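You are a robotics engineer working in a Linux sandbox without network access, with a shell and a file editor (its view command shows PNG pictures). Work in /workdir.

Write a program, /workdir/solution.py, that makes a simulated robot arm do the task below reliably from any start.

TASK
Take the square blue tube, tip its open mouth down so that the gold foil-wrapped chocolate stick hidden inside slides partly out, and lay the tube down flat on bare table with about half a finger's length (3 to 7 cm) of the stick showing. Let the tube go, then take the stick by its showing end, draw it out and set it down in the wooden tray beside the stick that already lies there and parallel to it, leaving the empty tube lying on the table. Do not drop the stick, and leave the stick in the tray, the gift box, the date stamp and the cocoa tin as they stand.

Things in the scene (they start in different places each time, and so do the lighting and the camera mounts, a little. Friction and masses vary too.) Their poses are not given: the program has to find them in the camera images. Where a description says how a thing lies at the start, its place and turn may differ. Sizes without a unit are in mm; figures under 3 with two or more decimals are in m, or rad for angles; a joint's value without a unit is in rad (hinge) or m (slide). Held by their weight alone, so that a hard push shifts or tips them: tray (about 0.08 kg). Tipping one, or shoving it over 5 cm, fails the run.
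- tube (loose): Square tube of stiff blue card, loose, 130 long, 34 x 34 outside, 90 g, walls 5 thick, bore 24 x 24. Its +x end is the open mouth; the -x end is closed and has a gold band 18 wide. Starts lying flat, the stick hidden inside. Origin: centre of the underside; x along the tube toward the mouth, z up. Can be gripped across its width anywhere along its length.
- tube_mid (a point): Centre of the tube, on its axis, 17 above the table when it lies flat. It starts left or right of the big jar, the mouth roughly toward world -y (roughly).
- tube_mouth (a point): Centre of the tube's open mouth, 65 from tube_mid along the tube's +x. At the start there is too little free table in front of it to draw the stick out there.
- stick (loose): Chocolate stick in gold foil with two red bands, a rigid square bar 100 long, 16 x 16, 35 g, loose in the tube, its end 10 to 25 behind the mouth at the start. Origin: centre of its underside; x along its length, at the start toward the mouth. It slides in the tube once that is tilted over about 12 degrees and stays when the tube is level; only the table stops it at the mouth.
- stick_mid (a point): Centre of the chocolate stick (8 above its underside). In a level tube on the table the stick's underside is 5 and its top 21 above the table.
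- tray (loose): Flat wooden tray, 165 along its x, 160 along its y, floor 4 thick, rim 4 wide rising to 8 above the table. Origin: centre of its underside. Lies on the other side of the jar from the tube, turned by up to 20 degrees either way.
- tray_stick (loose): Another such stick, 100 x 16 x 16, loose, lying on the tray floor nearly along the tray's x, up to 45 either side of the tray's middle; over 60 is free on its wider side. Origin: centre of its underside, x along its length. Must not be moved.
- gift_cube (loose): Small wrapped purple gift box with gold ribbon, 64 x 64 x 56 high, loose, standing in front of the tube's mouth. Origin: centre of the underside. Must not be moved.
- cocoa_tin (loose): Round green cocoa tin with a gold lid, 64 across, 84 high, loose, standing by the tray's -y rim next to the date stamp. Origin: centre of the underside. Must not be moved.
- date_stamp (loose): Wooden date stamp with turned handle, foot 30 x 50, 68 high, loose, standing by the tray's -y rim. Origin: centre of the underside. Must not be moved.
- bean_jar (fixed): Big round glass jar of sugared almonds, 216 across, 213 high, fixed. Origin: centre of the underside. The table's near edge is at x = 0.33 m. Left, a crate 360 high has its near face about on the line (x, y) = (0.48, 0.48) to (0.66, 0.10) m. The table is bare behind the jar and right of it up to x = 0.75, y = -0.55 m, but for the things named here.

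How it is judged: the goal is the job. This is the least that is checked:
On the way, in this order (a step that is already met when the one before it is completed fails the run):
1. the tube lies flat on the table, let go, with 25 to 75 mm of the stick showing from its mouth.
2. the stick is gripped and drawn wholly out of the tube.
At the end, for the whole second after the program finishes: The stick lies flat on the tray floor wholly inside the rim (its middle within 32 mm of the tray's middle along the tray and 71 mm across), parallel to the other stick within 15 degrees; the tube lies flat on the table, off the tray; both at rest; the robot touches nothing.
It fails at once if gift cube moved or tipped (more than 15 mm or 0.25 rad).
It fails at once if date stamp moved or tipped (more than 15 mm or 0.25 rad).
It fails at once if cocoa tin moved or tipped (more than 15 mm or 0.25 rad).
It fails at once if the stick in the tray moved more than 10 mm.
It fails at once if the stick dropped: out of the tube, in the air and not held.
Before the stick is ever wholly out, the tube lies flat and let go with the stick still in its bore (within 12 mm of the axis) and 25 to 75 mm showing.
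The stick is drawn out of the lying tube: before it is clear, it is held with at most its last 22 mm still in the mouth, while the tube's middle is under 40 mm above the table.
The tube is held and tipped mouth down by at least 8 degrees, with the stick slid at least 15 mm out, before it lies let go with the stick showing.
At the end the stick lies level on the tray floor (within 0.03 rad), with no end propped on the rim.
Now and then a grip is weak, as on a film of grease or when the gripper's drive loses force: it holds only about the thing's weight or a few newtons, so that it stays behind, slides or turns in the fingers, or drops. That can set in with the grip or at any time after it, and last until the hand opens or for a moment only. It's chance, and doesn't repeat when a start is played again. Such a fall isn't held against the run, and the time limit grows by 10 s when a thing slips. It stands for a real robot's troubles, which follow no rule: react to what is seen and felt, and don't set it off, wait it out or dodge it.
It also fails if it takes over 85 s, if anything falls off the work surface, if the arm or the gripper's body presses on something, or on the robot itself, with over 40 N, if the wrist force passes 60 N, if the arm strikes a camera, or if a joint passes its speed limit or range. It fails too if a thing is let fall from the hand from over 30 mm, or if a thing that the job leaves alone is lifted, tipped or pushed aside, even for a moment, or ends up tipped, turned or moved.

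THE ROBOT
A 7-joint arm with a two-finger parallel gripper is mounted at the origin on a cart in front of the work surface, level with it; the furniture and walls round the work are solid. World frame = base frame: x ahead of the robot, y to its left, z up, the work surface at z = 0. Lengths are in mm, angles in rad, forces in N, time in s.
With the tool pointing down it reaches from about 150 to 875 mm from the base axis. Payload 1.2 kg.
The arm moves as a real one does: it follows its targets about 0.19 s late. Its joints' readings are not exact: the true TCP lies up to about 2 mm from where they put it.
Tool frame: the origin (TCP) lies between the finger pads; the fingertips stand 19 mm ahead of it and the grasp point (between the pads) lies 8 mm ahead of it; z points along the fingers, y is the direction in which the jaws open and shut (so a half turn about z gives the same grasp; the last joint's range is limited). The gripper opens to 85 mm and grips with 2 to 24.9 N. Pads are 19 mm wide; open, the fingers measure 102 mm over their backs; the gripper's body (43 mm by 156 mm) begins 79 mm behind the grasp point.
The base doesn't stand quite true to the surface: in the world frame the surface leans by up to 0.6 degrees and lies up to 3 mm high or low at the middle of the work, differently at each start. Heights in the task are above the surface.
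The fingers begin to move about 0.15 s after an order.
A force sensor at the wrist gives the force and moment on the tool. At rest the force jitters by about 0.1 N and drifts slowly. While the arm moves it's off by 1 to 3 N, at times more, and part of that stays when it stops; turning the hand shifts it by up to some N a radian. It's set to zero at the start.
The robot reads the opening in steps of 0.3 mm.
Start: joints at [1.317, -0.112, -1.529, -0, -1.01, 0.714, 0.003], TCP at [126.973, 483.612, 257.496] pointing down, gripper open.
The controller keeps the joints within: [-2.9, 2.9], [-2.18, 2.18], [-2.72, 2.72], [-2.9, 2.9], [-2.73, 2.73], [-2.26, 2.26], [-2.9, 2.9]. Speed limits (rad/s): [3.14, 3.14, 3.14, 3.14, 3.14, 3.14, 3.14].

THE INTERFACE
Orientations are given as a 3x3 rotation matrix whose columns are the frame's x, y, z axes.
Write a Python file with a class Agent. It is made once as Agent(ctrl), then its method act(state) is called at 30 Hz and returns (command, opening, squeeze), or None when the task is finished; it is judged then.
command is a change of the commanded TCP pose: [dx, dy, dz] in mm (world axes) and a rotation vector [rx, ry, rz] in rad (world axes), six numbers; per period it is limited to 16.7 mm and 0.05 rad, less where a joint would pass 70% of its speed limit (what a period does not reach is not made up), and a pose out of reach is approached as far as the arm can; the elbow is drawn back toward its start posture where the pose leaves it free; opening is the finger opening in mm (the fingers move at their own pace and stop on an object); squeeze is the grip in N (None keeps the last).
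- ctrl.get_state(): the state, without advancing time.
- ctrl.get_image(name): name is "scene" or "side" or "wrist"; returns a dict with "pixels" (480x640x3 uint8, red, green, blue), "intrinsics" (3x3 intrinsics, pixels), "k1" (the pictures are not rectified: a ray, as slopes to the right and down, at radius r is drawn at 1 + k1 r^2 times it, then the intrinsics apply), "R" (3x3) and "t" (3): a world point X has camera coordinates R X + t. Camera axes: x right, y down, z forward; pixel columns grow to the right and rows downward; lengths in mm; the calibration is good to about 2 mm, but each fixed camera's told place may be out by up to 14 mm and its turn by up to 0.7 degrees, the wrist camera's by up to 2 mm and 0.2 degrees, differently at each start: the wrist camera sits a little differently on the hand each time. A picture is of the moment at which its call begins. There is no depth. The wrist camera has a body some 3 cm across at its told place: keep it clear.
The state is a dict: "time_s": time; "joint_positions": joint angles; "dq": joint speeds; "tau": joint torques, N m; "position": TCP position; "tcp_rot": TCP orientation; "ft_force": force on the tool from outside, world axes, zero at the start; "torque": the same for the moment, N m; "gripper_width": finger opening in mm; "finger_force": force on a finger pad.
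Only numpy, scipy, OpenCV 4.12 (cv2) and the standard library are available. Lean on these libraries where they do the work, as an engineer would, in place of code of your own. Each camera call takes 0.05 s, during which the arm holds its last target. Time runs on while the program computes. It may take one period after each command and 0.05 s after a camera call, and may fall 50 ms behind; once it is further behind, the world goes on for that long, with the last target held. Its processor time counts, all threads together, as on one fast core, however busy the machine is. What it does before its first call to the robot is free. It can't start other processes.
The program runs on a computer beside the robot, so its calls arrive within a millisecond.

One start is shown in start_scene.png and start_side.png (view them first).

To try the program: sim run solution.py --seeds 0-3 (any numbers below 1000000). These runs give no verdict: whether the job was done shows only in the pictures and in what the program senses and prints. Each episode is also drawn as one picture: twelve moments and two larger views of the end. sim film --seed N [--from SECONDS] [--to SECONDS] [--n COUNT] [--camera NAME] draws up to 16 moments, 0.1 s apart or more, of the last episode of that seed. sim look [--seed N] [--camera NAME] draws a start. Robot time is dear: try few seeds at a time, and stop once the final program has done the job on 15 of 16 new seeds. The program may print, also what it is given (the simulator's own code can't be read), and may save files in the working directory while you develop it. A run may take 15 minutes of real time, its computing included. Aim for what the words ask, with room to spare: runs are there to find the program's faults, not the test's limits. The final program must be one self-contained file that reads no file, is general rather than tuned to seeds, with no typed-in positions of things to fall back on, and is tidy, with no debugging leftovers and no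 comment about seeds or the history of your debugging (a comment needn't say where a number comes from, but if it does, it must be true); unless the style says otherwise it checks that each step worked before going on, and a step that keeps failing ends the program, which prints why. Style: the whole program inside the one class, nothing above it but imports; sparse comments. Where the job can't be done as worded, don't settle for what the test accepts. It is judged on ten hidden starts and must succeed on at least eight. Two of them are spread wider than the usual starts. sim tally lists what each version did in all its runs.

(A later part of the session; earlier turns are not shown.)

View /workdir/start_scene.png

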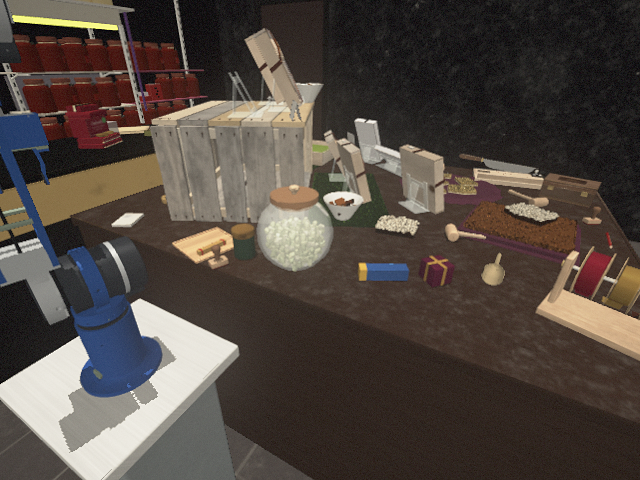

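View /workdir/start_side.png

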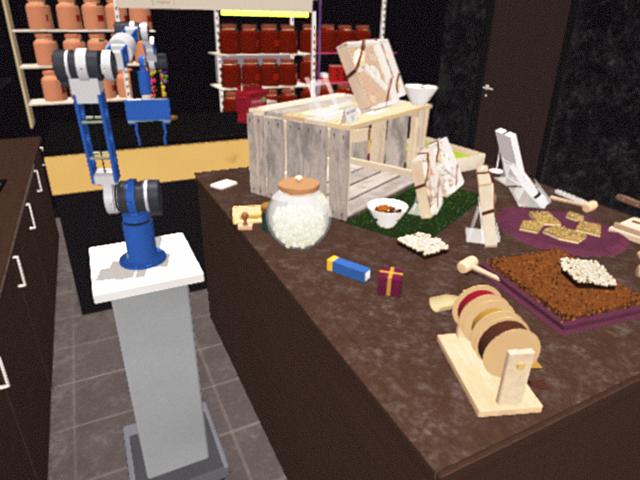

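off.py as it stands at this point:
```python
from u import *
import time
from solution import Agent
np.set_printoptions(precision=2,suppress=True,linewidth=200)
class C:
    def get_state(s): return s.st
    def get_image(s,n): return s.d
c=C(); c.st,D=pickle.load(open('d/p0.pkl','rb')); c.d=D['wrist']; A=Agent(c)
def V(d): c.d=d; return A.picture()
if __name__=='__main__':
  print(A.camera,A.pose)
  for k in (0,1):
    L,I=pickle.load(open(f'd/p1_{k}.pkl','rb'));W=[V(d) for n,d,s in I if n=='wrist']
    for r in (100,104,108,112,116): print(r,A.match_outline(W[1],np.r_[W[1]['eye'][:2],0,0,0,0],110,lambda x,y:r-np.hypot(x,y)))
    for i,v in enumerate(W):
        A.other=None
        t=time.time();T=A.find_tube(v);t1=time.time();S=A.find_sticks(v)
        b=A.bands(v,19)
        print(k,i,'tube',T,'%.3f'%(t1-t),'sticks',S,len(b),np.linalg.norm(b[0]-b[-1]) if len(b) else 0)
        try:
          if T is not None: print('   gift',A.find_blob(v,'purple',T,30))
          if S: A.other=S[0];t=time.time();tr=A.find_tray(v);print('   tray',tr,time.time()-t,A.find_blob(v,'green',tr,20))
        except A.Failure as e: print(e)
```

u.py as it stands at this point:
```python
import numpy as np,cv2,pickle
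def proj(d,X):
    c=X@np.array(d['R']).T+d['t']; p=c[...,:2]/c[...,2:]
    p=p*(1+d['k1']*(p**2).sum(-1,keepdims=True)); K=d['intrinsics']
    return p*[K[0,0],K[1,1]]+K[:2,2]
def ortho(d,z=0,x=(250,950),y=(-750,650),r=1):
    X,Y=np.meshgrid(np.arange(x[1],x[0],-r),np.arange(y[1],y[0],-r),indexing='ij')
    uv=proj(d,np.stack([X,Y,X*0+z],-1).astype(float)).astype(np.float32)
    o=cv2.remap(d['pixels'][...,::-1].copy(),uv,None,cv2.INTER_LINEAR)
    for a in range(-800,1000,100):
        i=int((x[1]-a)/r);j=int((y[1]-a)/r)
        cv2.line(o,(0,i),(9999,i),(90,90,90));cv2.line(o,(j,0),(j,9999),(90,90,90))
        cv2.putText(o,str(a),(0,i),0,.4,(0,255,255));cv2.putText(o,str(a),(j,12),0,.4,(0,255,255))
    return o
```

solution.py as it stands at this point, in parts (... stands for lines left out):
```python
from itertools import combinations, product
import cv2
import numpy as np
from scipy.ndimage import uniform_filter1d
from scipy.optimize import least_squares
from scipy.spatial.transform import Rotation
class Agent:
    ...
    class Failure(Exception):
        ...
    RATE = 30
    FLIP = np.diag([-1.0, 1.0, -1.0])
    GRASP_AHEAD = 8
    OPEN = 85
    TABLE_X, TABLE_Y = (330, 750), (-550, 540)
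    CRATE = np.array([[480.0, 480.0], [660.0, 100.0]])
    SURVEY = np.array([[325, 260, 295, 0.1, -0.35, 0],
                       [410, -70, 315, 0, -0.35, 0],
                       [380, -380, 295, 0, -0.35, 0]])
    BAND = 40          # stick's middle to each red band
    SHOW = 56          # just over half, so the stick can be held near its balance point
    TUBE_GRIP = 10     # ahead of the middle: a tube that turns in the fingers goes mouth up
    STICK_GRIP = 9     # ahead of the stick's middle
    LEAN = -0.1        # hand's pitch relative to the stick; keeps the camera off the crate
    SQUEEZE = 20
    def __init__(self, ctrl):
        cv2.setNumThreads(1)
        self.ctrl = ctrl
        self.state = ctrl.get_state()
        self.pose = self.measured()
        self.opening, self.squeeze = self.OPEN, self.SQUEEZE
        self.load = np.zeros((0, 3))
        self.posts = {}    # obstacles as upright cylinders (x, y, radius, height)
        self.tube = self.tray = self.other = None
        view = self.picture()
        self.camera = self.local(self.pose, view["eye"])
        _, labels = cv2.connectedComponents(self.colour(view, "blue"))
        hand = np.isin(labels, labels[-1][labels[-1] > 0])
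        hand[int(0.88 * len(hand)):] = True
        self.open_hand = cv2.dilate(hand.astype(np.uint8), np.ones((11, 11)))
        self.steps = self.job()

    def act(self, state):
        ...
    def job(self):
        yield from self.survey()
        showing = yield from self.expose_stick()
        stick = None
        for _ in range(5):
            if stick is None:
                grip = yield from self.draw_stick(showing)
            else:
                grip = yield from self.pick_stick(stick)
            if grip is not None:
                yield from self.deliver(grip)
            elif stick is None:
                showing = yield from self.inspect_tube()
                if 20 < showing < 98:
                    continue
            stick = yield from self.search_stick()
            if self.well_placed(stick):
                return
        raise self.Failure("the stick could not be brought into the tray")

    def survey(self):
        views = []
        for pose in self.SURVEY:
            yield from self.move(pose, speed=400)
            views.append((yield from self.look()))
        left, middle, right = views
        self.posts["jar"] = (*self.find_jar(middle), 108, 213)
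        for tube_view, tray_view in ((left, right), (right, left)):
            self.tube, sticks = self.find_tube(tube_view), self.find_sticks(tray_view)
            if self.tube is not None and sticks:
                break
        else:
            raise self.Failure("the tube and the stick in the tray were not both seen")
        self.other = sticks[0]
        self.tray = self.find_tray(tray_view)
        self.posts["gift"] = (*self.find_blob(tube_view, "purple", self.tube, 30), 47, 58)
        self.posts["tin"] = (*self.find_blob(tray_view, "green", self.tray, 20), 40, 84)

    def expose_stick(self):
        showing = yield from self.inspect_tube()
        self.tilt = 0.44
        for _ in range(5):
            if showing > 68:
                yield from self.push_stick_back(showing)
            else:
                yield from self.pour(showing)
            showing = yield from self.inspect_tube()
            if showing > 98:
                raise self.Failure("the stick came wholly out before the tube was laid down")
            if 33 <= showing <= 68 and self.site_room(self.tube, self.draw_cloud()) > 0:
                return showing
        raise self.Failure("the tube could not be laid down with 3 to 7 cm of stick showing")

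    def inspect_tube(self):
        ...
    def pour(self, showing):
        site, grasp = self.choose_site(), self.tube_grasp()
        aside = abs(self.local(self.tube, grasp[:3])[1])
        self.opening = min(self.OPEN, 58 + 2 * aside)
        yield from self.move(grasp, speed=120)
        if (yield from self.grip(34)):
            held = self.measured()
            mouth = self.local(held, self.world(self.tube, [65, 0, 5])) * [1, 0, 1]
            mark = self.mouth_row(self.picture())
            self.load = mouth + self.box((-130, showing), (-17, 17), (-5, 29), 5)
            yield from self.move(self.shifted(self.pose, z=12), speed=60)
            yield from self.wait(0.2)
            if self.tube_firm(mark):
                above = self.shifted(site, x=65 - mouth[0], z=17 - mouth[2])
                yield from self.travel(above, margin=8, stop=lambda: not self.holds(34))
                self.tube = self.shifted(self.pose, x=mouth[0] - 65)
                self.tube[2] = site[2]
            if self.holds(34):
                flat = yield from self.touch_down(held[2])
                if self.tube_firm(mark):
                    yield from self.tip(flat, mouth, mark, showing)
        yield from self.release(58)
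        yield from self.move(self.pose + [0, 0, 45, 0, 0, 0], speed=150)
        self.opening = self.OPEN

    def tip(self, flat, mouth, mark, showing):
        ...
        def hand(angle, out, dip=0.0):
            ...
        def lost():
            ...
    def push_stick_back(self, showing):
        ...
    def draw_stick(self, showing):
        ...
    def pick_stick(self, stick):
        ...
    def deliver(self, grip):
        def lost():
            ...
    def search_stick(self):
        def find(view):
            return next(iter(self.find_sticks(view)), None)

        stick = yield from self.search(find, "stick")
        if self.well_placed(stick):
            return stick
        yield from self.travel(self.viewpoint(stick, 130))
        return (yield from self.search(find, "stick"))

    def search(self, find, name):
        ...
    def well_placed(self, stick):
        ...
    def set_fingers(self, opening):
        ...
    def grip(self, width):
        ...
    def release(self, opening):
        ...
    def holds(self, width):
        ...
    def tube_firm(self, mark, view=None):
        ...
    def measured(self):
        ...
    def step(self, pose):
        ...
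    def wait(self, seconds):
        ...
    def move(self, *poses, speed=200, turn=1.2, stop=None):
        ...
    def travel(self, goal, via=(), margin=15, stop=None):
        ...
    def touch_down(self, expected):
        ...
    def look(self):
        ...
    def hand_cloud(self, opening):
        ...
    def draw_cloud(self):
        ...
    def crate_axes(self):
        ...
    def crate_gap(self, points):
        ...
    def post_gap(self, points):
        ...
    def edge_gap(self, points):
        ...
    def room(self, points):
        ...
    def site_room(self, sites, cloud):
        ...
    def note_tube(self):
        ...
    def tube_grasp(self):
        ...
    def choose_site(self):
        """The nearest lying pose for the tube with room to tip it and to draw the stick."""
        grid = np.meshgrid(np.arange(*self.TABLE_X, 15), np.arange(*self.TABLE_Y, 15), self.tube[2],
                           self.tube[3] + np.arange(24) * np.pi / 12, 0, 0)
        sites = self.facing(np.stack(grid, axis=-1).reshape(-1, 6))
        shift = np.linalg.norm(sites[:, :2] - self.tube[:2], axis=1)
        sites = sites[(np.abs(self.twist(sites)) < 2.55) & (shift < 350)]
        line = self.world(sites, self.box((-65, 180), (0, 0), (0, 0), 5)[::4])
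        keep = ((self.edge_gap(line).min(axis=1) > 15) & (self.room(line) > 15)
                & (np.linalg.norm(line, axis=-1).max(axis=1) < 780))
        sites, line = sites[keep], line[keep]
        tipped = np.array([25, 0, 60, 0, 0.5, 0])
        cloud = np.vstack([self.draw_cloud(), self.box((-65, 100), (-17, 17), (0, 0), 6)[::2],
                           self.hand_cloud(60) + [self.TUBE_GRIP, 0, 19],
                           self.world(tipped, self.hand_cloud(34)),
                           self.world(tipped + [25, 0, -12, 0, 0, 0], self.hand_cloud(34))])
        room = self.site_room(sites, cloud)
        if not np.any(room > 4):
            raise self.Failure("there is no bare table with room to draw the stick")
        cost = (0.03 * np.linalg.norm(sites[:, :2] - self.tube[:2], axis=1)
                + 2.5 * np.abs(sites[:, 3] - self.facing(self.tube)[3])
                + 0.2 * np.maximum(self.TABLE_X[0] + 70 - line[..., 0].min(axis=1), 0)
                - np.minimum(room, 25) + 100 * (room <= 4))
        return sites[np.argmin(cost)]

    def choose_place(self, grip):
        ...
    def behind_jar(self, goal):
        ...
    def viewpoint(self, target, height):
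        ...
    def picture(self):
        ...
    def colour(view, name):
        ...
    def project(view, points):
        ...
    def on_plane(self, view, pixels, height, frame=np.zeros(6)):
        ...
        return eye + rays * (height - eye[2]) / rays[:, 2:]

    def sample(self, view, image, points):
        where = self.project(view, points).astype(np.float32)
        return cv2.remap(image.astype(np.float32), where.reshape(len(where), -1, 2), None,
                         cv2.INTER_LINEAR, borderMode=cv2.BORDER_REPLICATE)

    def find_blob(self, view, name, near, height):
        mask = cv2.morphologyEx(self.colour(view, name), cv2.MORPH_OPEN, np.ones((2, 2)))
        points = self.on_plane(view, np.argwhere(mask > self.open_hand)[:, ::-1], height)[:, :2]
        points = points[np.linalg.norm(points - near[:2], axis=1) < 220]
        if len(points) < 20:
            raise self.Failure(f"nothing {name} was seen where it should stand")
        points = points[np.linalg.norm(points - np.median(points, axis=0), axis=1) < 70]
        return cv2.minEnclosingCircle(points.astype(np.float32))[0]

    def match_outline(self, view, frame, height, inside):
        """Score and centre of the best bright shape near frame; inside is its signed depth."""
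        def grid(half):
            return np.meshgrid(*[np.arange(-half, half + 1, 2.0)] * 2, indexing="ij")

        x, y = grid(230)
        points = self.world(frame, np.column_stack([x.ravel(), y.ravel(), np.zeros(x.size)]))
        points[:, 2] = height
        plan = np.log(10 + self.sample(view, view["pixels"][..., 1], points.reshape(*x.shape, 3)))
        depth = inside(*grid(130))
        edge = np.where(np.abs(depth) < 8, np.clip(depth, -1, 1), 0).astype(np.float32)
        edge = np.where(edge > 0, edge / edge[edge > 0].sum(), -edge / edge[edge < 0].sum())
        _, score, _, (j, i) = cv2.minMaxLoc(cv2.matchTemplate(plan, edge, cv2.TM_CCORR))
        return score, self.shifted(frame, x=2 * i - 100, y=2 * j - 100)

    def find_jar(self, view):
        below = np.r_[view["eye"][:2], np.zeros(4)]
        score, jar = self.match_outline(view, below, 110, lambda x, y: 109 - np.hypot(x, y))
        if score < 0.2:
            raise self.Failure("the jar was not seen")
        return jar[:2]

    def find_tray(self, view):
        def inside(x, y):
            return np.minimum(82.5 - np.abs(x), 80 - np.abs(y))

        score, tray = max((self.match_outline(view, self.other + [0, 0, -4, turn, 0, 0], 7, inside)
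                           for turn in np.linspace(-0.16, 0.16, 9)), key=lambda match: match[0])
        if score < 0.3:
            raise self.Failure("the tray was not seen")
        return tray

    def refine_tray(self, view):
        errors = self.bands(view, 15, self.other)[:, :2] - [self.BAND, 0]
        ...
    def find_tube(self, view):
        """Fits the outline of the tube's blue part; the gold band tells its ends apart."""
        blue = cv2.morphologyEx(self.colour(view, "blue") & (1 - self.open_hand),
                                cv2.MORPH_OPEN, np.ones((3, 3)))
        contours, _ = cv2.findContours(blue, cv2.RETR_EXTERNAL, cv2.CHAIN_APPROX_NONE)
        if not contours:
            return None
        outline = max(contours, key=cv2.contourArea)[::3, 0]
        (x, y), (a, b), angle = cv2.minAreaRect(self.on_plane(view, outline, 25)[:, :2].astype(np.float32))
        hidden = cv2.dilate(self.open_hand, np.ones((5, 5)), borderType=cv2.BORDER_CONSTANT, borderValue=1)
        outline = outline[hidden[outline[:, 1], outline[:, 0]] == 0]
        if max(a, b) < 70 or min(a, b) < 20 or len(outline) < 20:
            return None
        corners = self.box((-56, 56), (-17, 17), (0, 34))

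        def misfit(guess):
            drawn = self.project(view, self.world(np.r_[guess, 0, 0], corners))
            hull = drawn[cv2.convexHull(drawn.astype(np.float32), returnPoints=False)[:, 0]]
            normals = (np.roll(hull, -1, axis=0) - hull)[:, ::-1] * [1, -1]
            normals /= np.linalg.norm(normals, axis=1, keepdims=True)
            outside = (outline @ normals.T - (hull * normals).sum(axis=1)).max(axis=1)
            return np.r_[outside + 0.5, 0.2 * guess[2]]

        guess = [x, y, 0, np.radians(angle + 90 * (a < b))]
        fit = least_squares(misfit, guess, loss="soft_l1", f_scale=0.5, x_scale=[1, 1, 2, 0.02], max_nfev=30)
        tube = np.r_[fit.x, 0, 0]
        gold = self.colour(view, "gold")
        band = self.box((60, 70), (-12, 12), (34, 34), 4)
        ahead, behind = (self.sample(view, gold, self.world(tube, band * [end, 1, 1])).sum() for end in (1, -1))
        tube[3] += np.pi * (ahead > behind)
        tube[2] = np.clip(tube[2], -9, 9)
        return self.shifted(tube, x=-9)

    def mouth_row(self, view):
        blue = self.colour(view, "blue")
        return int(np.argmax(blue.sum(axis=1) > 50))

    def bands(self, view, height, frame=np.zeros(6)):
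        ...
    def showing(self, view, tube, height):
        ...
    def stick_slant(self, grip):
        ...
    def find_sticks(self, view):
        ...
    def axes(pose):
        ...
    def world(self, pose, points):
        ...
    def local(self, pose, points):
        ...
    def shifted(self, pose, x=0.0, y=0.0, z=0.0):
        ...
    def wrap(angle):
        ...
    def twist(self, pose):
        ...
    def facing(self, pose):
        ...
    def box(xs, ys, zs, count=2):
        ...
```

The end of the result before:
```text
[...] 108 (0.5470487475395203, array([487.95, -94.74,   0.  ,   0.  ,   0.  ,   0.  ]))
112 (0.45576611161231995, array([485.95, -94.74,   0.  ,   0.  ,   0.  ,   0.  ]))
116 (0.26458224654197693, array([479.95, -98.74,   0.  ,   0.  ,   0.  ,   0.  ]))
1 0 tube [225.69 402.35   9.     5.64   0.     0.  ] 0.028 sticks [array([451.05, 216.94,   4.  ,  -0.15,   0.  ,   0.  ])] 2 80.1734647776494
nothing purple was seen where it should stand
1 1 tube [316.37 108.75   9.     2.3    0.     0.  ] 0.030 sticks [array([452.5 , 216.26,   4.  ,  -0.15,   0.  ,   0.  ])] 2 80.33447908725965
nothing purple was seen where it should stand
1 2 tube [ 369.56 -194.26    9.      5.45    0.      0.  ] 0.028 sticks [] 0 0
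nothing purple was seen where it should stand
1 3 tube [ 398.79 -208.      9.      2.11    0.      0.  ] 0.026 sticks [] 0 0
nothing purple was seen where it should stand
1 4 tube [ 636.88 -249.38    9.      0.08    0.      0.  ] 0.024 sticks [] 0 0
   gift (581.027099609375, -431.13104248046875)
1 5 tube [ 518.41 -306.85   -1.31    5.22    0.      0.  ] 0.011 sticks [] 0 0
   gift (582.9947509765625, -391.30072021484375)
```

```bash
cd /workdir; python3 - <<'E'
s=open('solution.py').read()
s=s.replace('''        _, labels = cv2.connectedComponents(self.colour(view, "blue"))
        hand = np.isin(labels, labels[-1][labels[-1] > 0])
        hand[int(0.88 * len(hand)):] = True
        self.open_hand = cv2.dilate(hand.astype(np.uint8), np.ones((11, 11)))
''','''        blue = self.colour(view, "blue")
        blue[int(0.86 * len(blue)):] = 1
        _, labels = cv2.connectedComponents(cv2.dilate(blue, np.ones((11, 11))))
        self.open_hand = (labels == labels[-1, 0]).astype(np.uint8)
''')
s=s.replace('''        blue = self.colour(view, "blue")
        blue[int(0.86''','''        blue = self.colour(view, "blue")
        blue[:, :70] = blue[:, -70:] = 0
        blue[int(0.86''')
s=s.replace('''        tube = np.r_[fit.x, 0, 0]
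''','''        if np.median(np.abs(fit.fun)) > 2:
            return None
        tube = np.r_[fit.x, 0, 0]
''')
open('solution.py','w').write(s)
E
python3 off.py | grep -v '^1[01][0-9] '
cat > plan.py <<'E'
from off import *
rng=np.random.default_rng(0)
def run(g):
    P=[]
    for _ in g: P.append(A.pose.copy())
    return np.array(P)
n=0
while n<60:
    left=n%2==0
    t=np.array([rng.uniform(385,540),rng.uniform(180,390),0,-1.57+rng.uniform(-.65,.65),0,0]) if left else np.array([rng.uniform(400,620),rng.uniform(-480,-240),0,-1.57+rng.uniform(-.65,.65),0,0])
    g=A.world(t,[rng.uniform(125,155),rng.uniform(-10,10),0])
    if g[0]<375 or A.crate_gap(t[:3])<75 or np.hypot(g[0]-487,g[1]+96)<150: continue
    n+=1
    A.tube=t;A.tray=np.array([500,-330,0,0,0,0.]) if left else np.array([450,230,0,0,0,0.])
    A.posts={'jar':(487,-96,108,213),'gift':(*g[:2],47,58),'tin':(A.tray[0]+40,A.tray[1]-135,40,84)}
    t0=time.time()
    try: s=A.choose_site()
    except A.Failure as e: print(t,e);continue
    dt=time.time()-t0
    gr=A.tube_grasp();A.pose=A.shifted(gr,z=12);A.opening=0;A.state['gripper_width']=34
    A.load=np.array([55,0,-14])+A.box((-130,0),(-17,17),(-5,29),5)
    P=run(A.travel(A.shifted(s,x=10,z=31),margin=8))
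    print(t[[0,1,3]],'->',s[[0,1,3]],'room %.0f cpu %.2f zmax %.0f T %.1f aside %.0f grasproom %.0f twist %.2f'%(A.site_room(s,A.draw_cloud()),dt,P[:,2].max(),len(P)/30,A.local(t,gr[:3])[1],A.room(A.world(gr,A.hand_cloud(60))),abs(A.twist(P)).max()))
E
python3 plan.py
```

```text
[ 80.58   9.5  140.78] [125.98 481.1  244.84   1.31   0.01  -0.  ]
0 0 tube [510.39 212.47   4.52   4.25   0.     0.  ] 0.010 sticks [] 0 0
   gift (442.50537109375, 86.8262710571289)
0 1 tube [513.01 216.98   1.5    4.25   0.     0.  ] 0.009 sticks [array([ 587.54, -335.59,    4.  ,    0.22,    0.  ,    0.  ])] 2 79.61121160768236
   gift (445.44970703125, 95.31266784667969)
   tray [ 600.59 -355.93    0.      0.14    0.      0.  ] 0.07717633247375488 (663.554443359375, -473.5035095214844)
0 2 tube None 0.001 sticks [array([ 590.56, -339.85,    4.  ,    0.22,    0.  ,    0.  ])] 2 80.44734833231179
   tray [ 603.2  -358.3     0.      0.14    0.      0.  ] 0.07645940780639648 (659.3084716796875, -483.46734619140625)
0 3 tube None 0.001 sticks [array([ 589.56, -340.36,    4.  ,    0.23,    0.  ,    0.  ])] 2 80.69987834435284
   tray [ 602.38 -358.68    0.      0.15    0.      0.  ] 0.0802302360534668 (660.1879272460938, -484.2275695800781)
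0 4 tube None 0.001 sticks [array([ 591.44, -337.42,    4.  ,    0.22,    0.  ,    0.  ])] 2 80.82499709928034
   tray [ 604.15 -355.82    0.      0.14    0.      0.  ] 0.07895803451538086 (662.2066040039062, -468.0812683105469)
0 5 tube None 0.018 sticks [array([ 592.26, -338.93,    4.  ,    0.23,    0.  ,    0.  ])] 2 80.8688605643806
nothing green was seen where it should stand
1 0 tube None 0.001 sticks [array([451.05, 216.94,   4.  ,  -0.15,   0.  ,   0.  ])] 2 80.1734647776494
nothing green was seen where it should stand
1 1 tube [ 520.05 -326.2    -9.      5.24    0.      0.  ] 0.011 sticks [array([452.5 , 216.26,   4.  ,  -0.15,   0.  ,   0.  ])] 2 80.33447908725965
   gift (578.4339599609375, -421.77252197265625)
   tray [447.9  236.63   0.    -0.07   0.     0.  ] 0.0621037483215332 (478.6064453125, 81.6314697265625)
1 2 tube [ 516.82 -308.29    2.21    5.23    0.      0.  ] 0.007 sticks [] 0 0
   gift (575.3372192382812, -433.5235900878906)
1 3 tube [ 516.53 -308.26   -0.07    5.22    0.      0.  ] 0.007 sticks [] 0 0
   gift (574.7158203125, -435.3582763671875)
1 4 tube [ 518.73 -307.54    0.7     5.22    0.      0.  ] 0.008 sticks [] 0 0
   gift (581.027099609375, -431.13104248046875)
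1 5 tube [ 518.41 -306.85   -1.31    5.22    0.      0.  ] 0.008 sticks [] 0 0
   gift (582.9947509765625, -391.30072021484375)
[483.73 236.66  -2.17] -> [480.   230.    -1.12] room 24 cpu 0.17 zmax 31 T 1.2 aside -0 grasproom 47 twist 2.61
[ 600.81 -334.41   -1.27] -> [ 600.   -340.     -2.06] room 28 cpu 0.18 zmax 31 T 0.9 aside 0 grasproom 63 twist 1.53
[511.46 180.58  -1.11] -> [435.   290.    -1.11] room 32 cpu 0.12 zmax 31 T 1.0 aside 0 grasproom 21 twist 1.67
[ 438.64 -272.84   -1.52] -> [ 540.   -295.     -1.52] room 27 cpu 0.14 zmax 241 T 3.8 aside -0 grasproom 55 twist 1.00
[389.39 206.1   -1.35] -> [435.   260.    -1.09] room 28 cpu 0.13 zmax 31 T 0.6 aside 0 grasproom 65 twist 1.81
[ 484.41 -240.67   -0.94] -> [ 435.   -295.     -1.21] room 32 cpu 0.13 zmax 241 T 3.6 aside -16 grasproom -1 twist 0.60
[491.71 261.67  -2.04] -> [405.   395.    -1.52] room 38 cpu 0.11 zmax 31 T 1.1 aside -0 grasproom 26 twist 2.52
[ 468.25 -363.4    -1.06] -> [ 480.   -340.     -0.54] room 29 cpu 0.14 zmax 31 T 0.7 aside -0 grasproom 74 twist 0.39
[473.59 247.59  -1.45] -> [435.   320.    -1.71] room 26 cpu 0.11 zmax 31 T 0.7 aside 0 grasproom 27 twist 2.33
[ 595.86 -425.48   -1.41] -> [ 600.   -400.     -2.46] room 28 cpu 0.15 zmax 31 T 1.2 aside -0 grasproom 49 twist 1.86
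[507.   230.27  -1.08] -> [465.  275.   -1.6] room 29 cpu 0.12 zmax 31 T 0.7 aside -4 grasproom 7 twist 2.12
[ 433.06 -371.92   -1.18] -> [ 465.   -355.     -0.66] room 31 cpu 0.14 zmax 31 T 0.7 aside -0 grasproom 53 twist 0.46
[489.16 221.9   -1.  ] -> [450.   275.    -1.52] room 28 cpu 0.12 zmax 31 T 0.7 aside 0 grasproom 21 twist 2.05
[ 538.4  -257.48   -1.65] -> [ 615.   -250.     -1.39] room 39 cpu 0.14 zmax 241 T 3.7 aside 0 grasproom 38 twist 1.19
[450.91 310.24  -0.93] -> [450.   305.    -1.71] room 33 cpu 0.10 zmax 31 T 0.9 aside 0 grasproom 16 twist 2.29
[ 566.7  -360.62   -1.53] -> [ 570.   -355.     -2.32] room 30 cpu 0.15 zmax 31 T 0.9 aside 0 grasproom 70 twist 1.75
[459.4  228.8   -1.18] -> [435.  260.   -1.7] room 26 cpu 0.11 zmax 31 T 0.7 aside 0 grasproom 48 twist 2.22
[ 518.57 -373.74   -1.01] -> [ 480.   -340.     -1.53] room 28 cpu 0.14 zmax 31 T 0.7 aside -0 grasproom 47 twist 0.90
[480.23 185.96  -1.29] -> [465.   260.    -1.81] room 26 cpu 0.12 zmax 31 T 0.7 aside -0 grasproom 47 twist 2.30
[ 512.81 -257.01   -2.13] -> [ 570.   -265.     -1.87] room 28 cpu 0.14 zmax 241 T 3.6 aside 0 grasproom 6 twist 1.65
[438.37 270.36  -0.96] -> [435.   275.    -1.75] room 27 cpu 0.10 zmax 31 T 0.9 aside 0 grasproom 45 twist 2.30
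[ 453.17 -266.85   -1.93] -> [ 540.   -310.     -1.93] room 25 cpu 0.14 zmax 241 T 3.7 aside 0 grasproom 50 twist 1.39
[475.85 296.36  -1.17] -> [435.   290.    -1.69] room 32 cpu 0.11 zmax 31 T 0.7 aside -4 grasproom 8 twist 2.26
[ 490.84 -283.65   -1.41] -> [ 495.   -295.     -0.62] room 28 cpu 0.14 zmax 31 T 0.9 aside 0 grasproom 66 twist 0.86
[470.65 304.72  -1.12] -> [435.   335.    -1.64] room 25 cpu 0.11 zmax 31 T 0.7 aside -0 grasproom 5 twist 2.28
[ 600.19 -469.66   -1.15] -> [ 495.   -355.     -1.15] room 27 cpu 0.15 zmax 31 T 1.1 aside -0 grasproom 59 twist 0.52
[444.02 270.25  -1.58] -> [405.   365.    -1.58] room 30 cpu 0.11 zmax 31 T 0.8 aside 0 grasproom 47 twist 2.30
[ 467.95 -415.24   -1.1 ] -> [ 465.   -370.     -0.57] room 37 cpu 0.14 zmax 31 T 0.7 aside -0 grasproom 72 twist 0.36
[438.37 388.93  -1.81] -> [510.   230.    -2.07] room 20 cpu 0.08 zmax 91 T 2.4 aside 0 grasproom 8 twist 2.53
[ 578.71 -319.71   -0.97] -> [ 555.  -325.    -1.5] room 29 cpu 0.16 zmax 31 T 0.7 aside -0 grasproom 74 twist 0.96
[410.89 263.07  -1.04] -> [405.   350.    -1.56] room 26 cpu 0.10 zmax 31 T 0.7 aside 0 grasproom 63 twist 2.26
[ 442.71 -353.75   -1.54] -> [ 480.   -325.     -1.02] room 27 cpu 0.13 zmax 31 T 0.7 aside 0 grasproom 49 twist 0.85
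[434.55 219.38  -1.35] -> [420.   350.    -1.35] room 35 cpu 0.12 zmax 31 T 0.9 aside -0 grasproom 52 twist 2.02
[ 532.49 -249.02   -2.13] -> [ 570.  -280.    -1.6] room 28 cpu 0.14 zmax 151 T 2.8 aside 16 grasproom 2 twist 1.67
[446.24 363.44  -1.61] -> [390.   440.    -1.61] room 25 cpu 0.08 zmax 31 T 0.8 aside 0 grasproom 6 twist 2.44
[ 601.37 -449.42   -2.12] -> [ 600.   -415.     -2.65] room 25 cpu 0.14 zmax 31 T 0.7 aside -0 grasproom 48 twist 2.03
[483.28 284.28  -2.01] -> [390.   410.    -1.48] room 30 cpu 0.11 zmax 31 T 1.0 aside -0 grasproom 22 twist 2.53
[ 556.39 -369.51   -1.56] -> [ 555.   -370.     -2.35] room 26 cpu 0.14 zmax 31 T 0.9 aside -0 grasproom 70 twist 1.74
[474.71 221.42  -1.17] -> [480.   245.    -1.95] room 28 cpu 0.12 zmax 31 T 0.9 aside 0 grasproom 37 twist 2.41
[ 440.25 -248.88   -1.18] -> [ 570.   -280.     -1.18] room 26 cpu 0.13 zmax 241 T 3.9 aside -0 grasproom 6 twist 0.71
[444.18 248.36  -0.93] -> [435.   260.    -1.71] room 28 cpu 0.10 zmax 31 T 0.9 aside 0 grasproom 49 twist 2.24
[ 492.98 -269.39   -2.11] -> [ 525.   -295.     -1.58] room 26 cpu 0.14 zmax 241 T 3.8 aside -0 grasproom 27 twist 1.59
[463.07 338.22  -1.03] -> [435.   335.    -1.56] room 29 cpu 0.10 zmax 31 T 0.7 aside -12 grasproom 7 twist 2.20
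[ 554.35 -409.46   -1.22] -> [ 495.   -340.     -1.48] room 30 cpu 0.15 zmax 31 T 0.7 aside 0 grasproom 63 twist 0.87
[445.66 195.49  -1.6 ] -> [480.   215.    -1.08] room 27 cpu 0.14 zmax 31 T 0.7 aside -0 grasproom 59 twist 1.99
[ 528.99 -450.55   -1.01] -> [ 480.   -355.     -1.01] room 26 cpu 0.14 zmax 31 T 0.8 aside -0 grasproom 67 twist 0.36
[411.51 262.25  -1.24] -> [405.  380.   -1.5] room 29 cpu 0.10 zmax 31 T 0.9 aside -0 grasproom 59 twist 2.24
[ 428.02 -305.73   -1.86] -> [ 450.   -310.     -1.07] room 29 cpu 0.14 zmax 31 T 0.9 aside 0 grasproom 52 twist 1.21
[472.48 281.74  -1.05] -> [465.   290.    -1.84] room 26 cpu 0.10 zmax 31 T 0.9 aside 0 grasproom 11 twist 2.38
[ 472.16 -437.9    -1.34] -> [ 480.   -355.     -1.08] room 30 cpu 0.14 zmax 31 T 0.7 aside 0 grasproom 57 twist 0.59
[386.88 329.73  -1.29] -> [390.   440.    -1.55] room 26 cpu 0.09 zmax 31 T 0.8 aside -0 grasproom 65 twist 2.38
[ 416.22 -420.86   -1.47] -> [ 450.   -370.     -0.95] room 28 cpu 0.13 zmax 31 T 0.7 aside -0 grasproom 58 twist 0.67
[433.45 330.34  -1.05] -> [405.   395.    -1.57] room 26 cpu 0.09 zmax 31 T 0.7 aside -0 grasproom 26 twist 2.33
[ 580.79 -339.6    -1.6 ] -> [ 570.   -325.     -2.39] room 31 cpu 0.14 zmax 31 T 0.9 aside 0 grasproom 54 twist 1.85
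[455.07 262.88  -1.92] -> [465.   260.    -1.13] room 30 cpu 0.12 zmax 31 T 0.9 aside -0 grasproom 52 twist 2.42
[ 559.67 -460.13   -1.76] -> [ 570.   -445.     -2.81] room 37 cpu 0.14 zmax 31 T 1.2 aside -0 grasproom 62 twist 2.13
[391.3  220.75  -0.99] -> [420.   365.    -1.25] room 28 cpu 0.11 zmax 31 T 1.0 aside -0 grasproom 51 twist 1.95
[ 580.87 -386.09   -1.61] -> [ 585.  -385.    -2.4] room 32 cpu 0.15 zmax 31 T 0.9 aside -0 grasproom 71 twist 1.80
[466.88 227.57  -1.21] -> [435.   260.    -1.73] room 27 cpu 0.11 zmax 31 T 0.7 aside -0 grasproom 41 twist 2.26
[ 517.9  -318.74   -1.23] -> [ 510.   -310.     -2.02] room 27 cpu 0.14 zmax 31 T 0.9 aside -0 grasproom 49 twist 1.45
```

```bash
cd /workdir; cat > ed.py <<'E'
def edit(*pairs):
    s=open('solution.py').read()
    for a,b in zip(pairs[::2],pairs[1::2]):
        assert s.count(a)==1,(s.count(a),a)
        s=s.replace(a,b)
    open('solution.py','w').write(s)
E
python3 - <<'E'
from ed import edit
edit('''        self.posts["gift"] = (*self.find_blob(tube_view, "purple", self.tube, 30), 47, 58)
        self.posts["tin"] = (*self.find_blob(tray_view, "green", self.tray, 20), 40, 84)
''','''        self.posts["gift"] = (*self.find_gift(tube_view), 47, 58)
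        self.posts["tin"] = (*self.find_tin(tray_view), 35, 84)
''',
'''    def find_blob(self, view, name, near, height):
        mask = cv2.morphologyEx(self.colour(view, name), cv2.MORPH_OPEN, np.ones((2, 2)))
        points = self.on_plane(view, np.argwhere(mask > self.open_hand)[:, ::-1], height)[:, :2]
        points = points[np.linalg.norm(points - near[:2], axis=1) < 220]
        if len(points) < 20:
            raise self.Failure(f"nothing {name} was seen where it should stand")
''','''    def find_gift(self, view):
        mask = cv2.morphologyEx(self.colour(view, "purple"), cv2.MORPH_OPEN, np.ones((3, 3)))
        points = self.on_plane(view, np.argwhere(mask > self.open_hand)[:, ::-1], 30)[:, :2]
        points = points[np.linalg.norm(points - self.tube[:2], axis=1) < 260]
        if len(points) < 100:
            raise self.Failure("the gift box was not seen")
''',
'def match_outline(self, view, frame, height, inside):','def match_outline(self, view, image, frame, height, inside):',
'''self.sample(view, view["pixels"][..., 1], points''','self.sample(view, image, points',
'''self.match_outline(view, below, 110, lambda x, y: 109 - np.hypot(x, y))''','''self.match_outline(view, view["pixels"][..., 1], below, 110,
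                                        lambda x, y: 110 - np.hypot(x, y))''',
'''    def find_tray(self, view):''','''    def find_tin(self, view):
        yellowness = cv2.subtract(view["pixels"][..., 1], view["pixels"][..., 2])
        score, lid = self.match_outline(view, yellowness, self.shifted(self.tray, y=-110), 84,
                                        lambda x, y: 33 - np.hypot(x, y))
        if score < 0.3:
            raise self.Failure("the cocoa tin was not seen")
        return lid[:2]

    def find_tray(self, view):''',
'''        score, tray = max((self.match_outline(view, self.other + [0, 0, -4, turn, 0, 0], 7, inside)
                           for turn in np.linspace(-0.16, 0.16, 9)), key=lambda match: match[0])
''','''        frames = [self.other + [0, 0, -4, turn, 0, 0] for turn in np.linspace(-0.2, 0.2, 11)]
        score, tray = max((self.match_outline(view, view["pixels"][..., 1], frame, 7, inside)
                           for frame in frames), key=lambda match: match[0])
''',
'''        return sites[np.argmin(cost)]
''','''        best = np.argsort(cost)[:60]
        grasp, cloud = self.tube_grasp(), self.carry_cloud()
        for k in best:
            way = np.linspace(grasp, self.shifted(sites[k], x=self.TUBE_GRIP, z=19), 15)
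            cost[k] += 15 * (self.post_gap(self.world(way, cloud)).min() < self.carry_margin() + 2)
        return sites[best[np.argmin(cost[best])]]

    def carry_cloud(self):
        return np.vstack([self.hand_cloud(34),
                          self.box((-65, 65), (-17, 17), (-19, 15), 5) - [self.TUBE_GRIP, 0, 0]])

    def carry_margin(self):
        return min(8, self.post_gap(self.world(self.tube_grasp(), self.carry_cloud())).min() - 4)
''',
'''yield from self.travel(above, margin=8, stop=lambda: not self.holds(34))''','''yield from self.travel(above, margin=self.carry_margin(), stop=lambda: not self.holds(34))''')
E
sed -i 's/margin=8/margin=A.carry_margin()/' plan.py; python3 plan.py | grep -v 'zmax 31'
cat > dbg.py <<'E'

import pickle, os, time
np.set_printoptions(precision=2,suppress=True,linewidth=200)
Base=Agent
class Agent(Base):
    def __init__(s,c):
        s.L=[];s.I=[];s.ph='';super().__init__(c)
    def picture(s):
        v=super().picture(); s.I.append((s.state['time_s'],s.ph,{k:x for k,x in v.items() if k!='hsv'},s.state)); return v
    def act(s,st):
        try: r=super().act(st)
        except Exception:
            import traceback; print(traceback.format_exc()); r=None
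        s.L.append((st,s.pose.copy(),s.measured(),s.opening,s.squeeze,s.ph))
        if r is None:
            n='d/r%d.pkl'%len([f for f in os.listdir('d') if f[0]=='r']); pickle.dump((s.L,s.I),open(n,'wb')); print('log',n,{k:np.round(v[:2]) for k,v in s.posts.items() if k[:2]!='tu'},s.tray,s.other)
        return r
def _g(n):
    f=getattr(Base,n)
    def w(s,*a,**k):
        o=s.ph;s.ph=n;t=s.state['time_s']
        r=yield from f(s,*a,**k)
        print('%.1f-%.1f'%(t,s.state['time_s']),n,[round(float(x),1) for x in a if np.isscalar(x)],'->',r if r is None else np.round(r,2),s.tube if n=='inspect_tube' else ('w %.1f f %.1f'%(s.state['gripper_width'],s.state['finger_force'])));s.ph=o
        return r
    setattr(Agent,n,w)
for n in 'survey inspect_tube pour tip push_stick_back draw_stick pick_stick deliver search_stick grip touch_down'.split(): _g(n)
def _f(n):
    f=getattr(Base,n)
    def w(s,*a,**k):
        r=f(s,*a,**k); print('   %.1f'%s.state['time_s'],n,r if r is None else np.round(r,2),(s.local(s.other,a[0][:3]),s.local(s.tray,a[0][:3]),round(a[0][3]-s.other[3],3)) if n=='well_placed' else ''); return r
    setattr(Agent,n,w)
for n in 'choose_site showing mouth_row stick_slant choose_place well_placed'.split(): _f(n)
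E
cat > go.sh <<'E'
cat solution.py dbg.py $2 > dev.py; sim run dev.py --seeds $1
E
cat > sh.py <<'E'
from u import *
import sys
L,I=pickle.load(open(f'd/r{sys.argv[1]}.pkl','rb'));W=[]
for t,ph,v,st in I[1:]:
    im=cv2.resize(v['pixels'][...,::-1],(480,360),interpolation=cv2.INTER_AREA);cv2.putText(im,'%.1f %s'%(t,ph),(5,350),0,.6,(255,255,255),2);W.append(im)
while len(W)%4: W.append(W[0]*0)
cv2.imwrite('m.png',np.vstack([np.hstack(W[k:k+4]) for k in range(0,len(W),4)]))
E
sh go.sh 1; python3 sh.py 0
```

View /workdir/m.png

```text
[438.37 388.93  -1.81] -> [510.   230.    -2.07] room 20 cpu 0.14 zmax 91 T 2.4 aside 0 grasproom 8 twist 2.53
seed 1: ran (10.83 s, 0.22 s of it while the program computed)
  peaks (forces smoothed over 0.04 s; joint_speed as a share of its limit): {'wrist_N': 4.11, 'joint_speed': 0.53}
  printed:
    0.1-5.3 survey [] -> None w 84.6 f 0.0
       7.7 showing 0 
    5.3-7.7 inspect_tube [] -> 0 [ 517.14 -305.98   -1.27    5.22    0.      0.  ]
       7.7 choose_site [ 510.   -295.     -1.27   -1.84    0.      0.  ] 
    Traceback (most recent call last):
      File "/workdir/dev.py", line 765, in act
        try: r=super().act(st)
               ~~~~~~~~~~~^^^^
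      File "/workdir/dev.py", line 58, in act
        return next(self.steps), self.opening, self.squeeze
               ~~~~^^^^^^^^^^^^
      File "/workdir/dev.py", line 69, in job
        showing = yield from self.expose_stick()
                  ^^^^^^^^^^^^^^^^^^^^^^^^^^^^^^
      File "/workdir/dev.py", line 112, in expose_stick
        yield from self.pour(showing)
      File "/workdir/dev.py", line 776, in w
        r=yield from f(s,*a,**k)
          ^^^^^^^^^^^^^^^^^^^^^^
      File "/workdir/dev.py", line 143, in pour
        if (yield from self.grip(34)):
            ^^^^^^^^^^^^^^^^^^^^^^^^
      File "/workdir/dev.py", line 777, in w
        print('%.1f-%.1f'%(t,s.state['time_s']),n,[round(float(x),1) for x in a if np.isscalar(x)],'->',r if r is None else np.round(r,2),s.tube if n=='inspect_tube' else ('w %.1f f %.1f'%(s.state['gripper_width'],s.state['finger_force'])));s.ph=o
                                                                                                                            ~~~~~~~~^^^^^
    numpy._core._exceptions._UFuncOutputCastingError: Cannot cast ufunc 'multiply' output from dtype('float64') to dtype('bool') with casting rule 'same_kind'
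    
    log d/r0.pkl {'jar': array([488., -94.]), 'gift': array([ 577., -431.]), 'tin': array([485.,  92.])} [446.42 235.15   0.    -0.07   0.     0.  ] [451.18 216.79   4.    -0.15   0.     0.  ]
seed 1 drawn, picture: /workdir/pics/film_4_1.png
1 run
```

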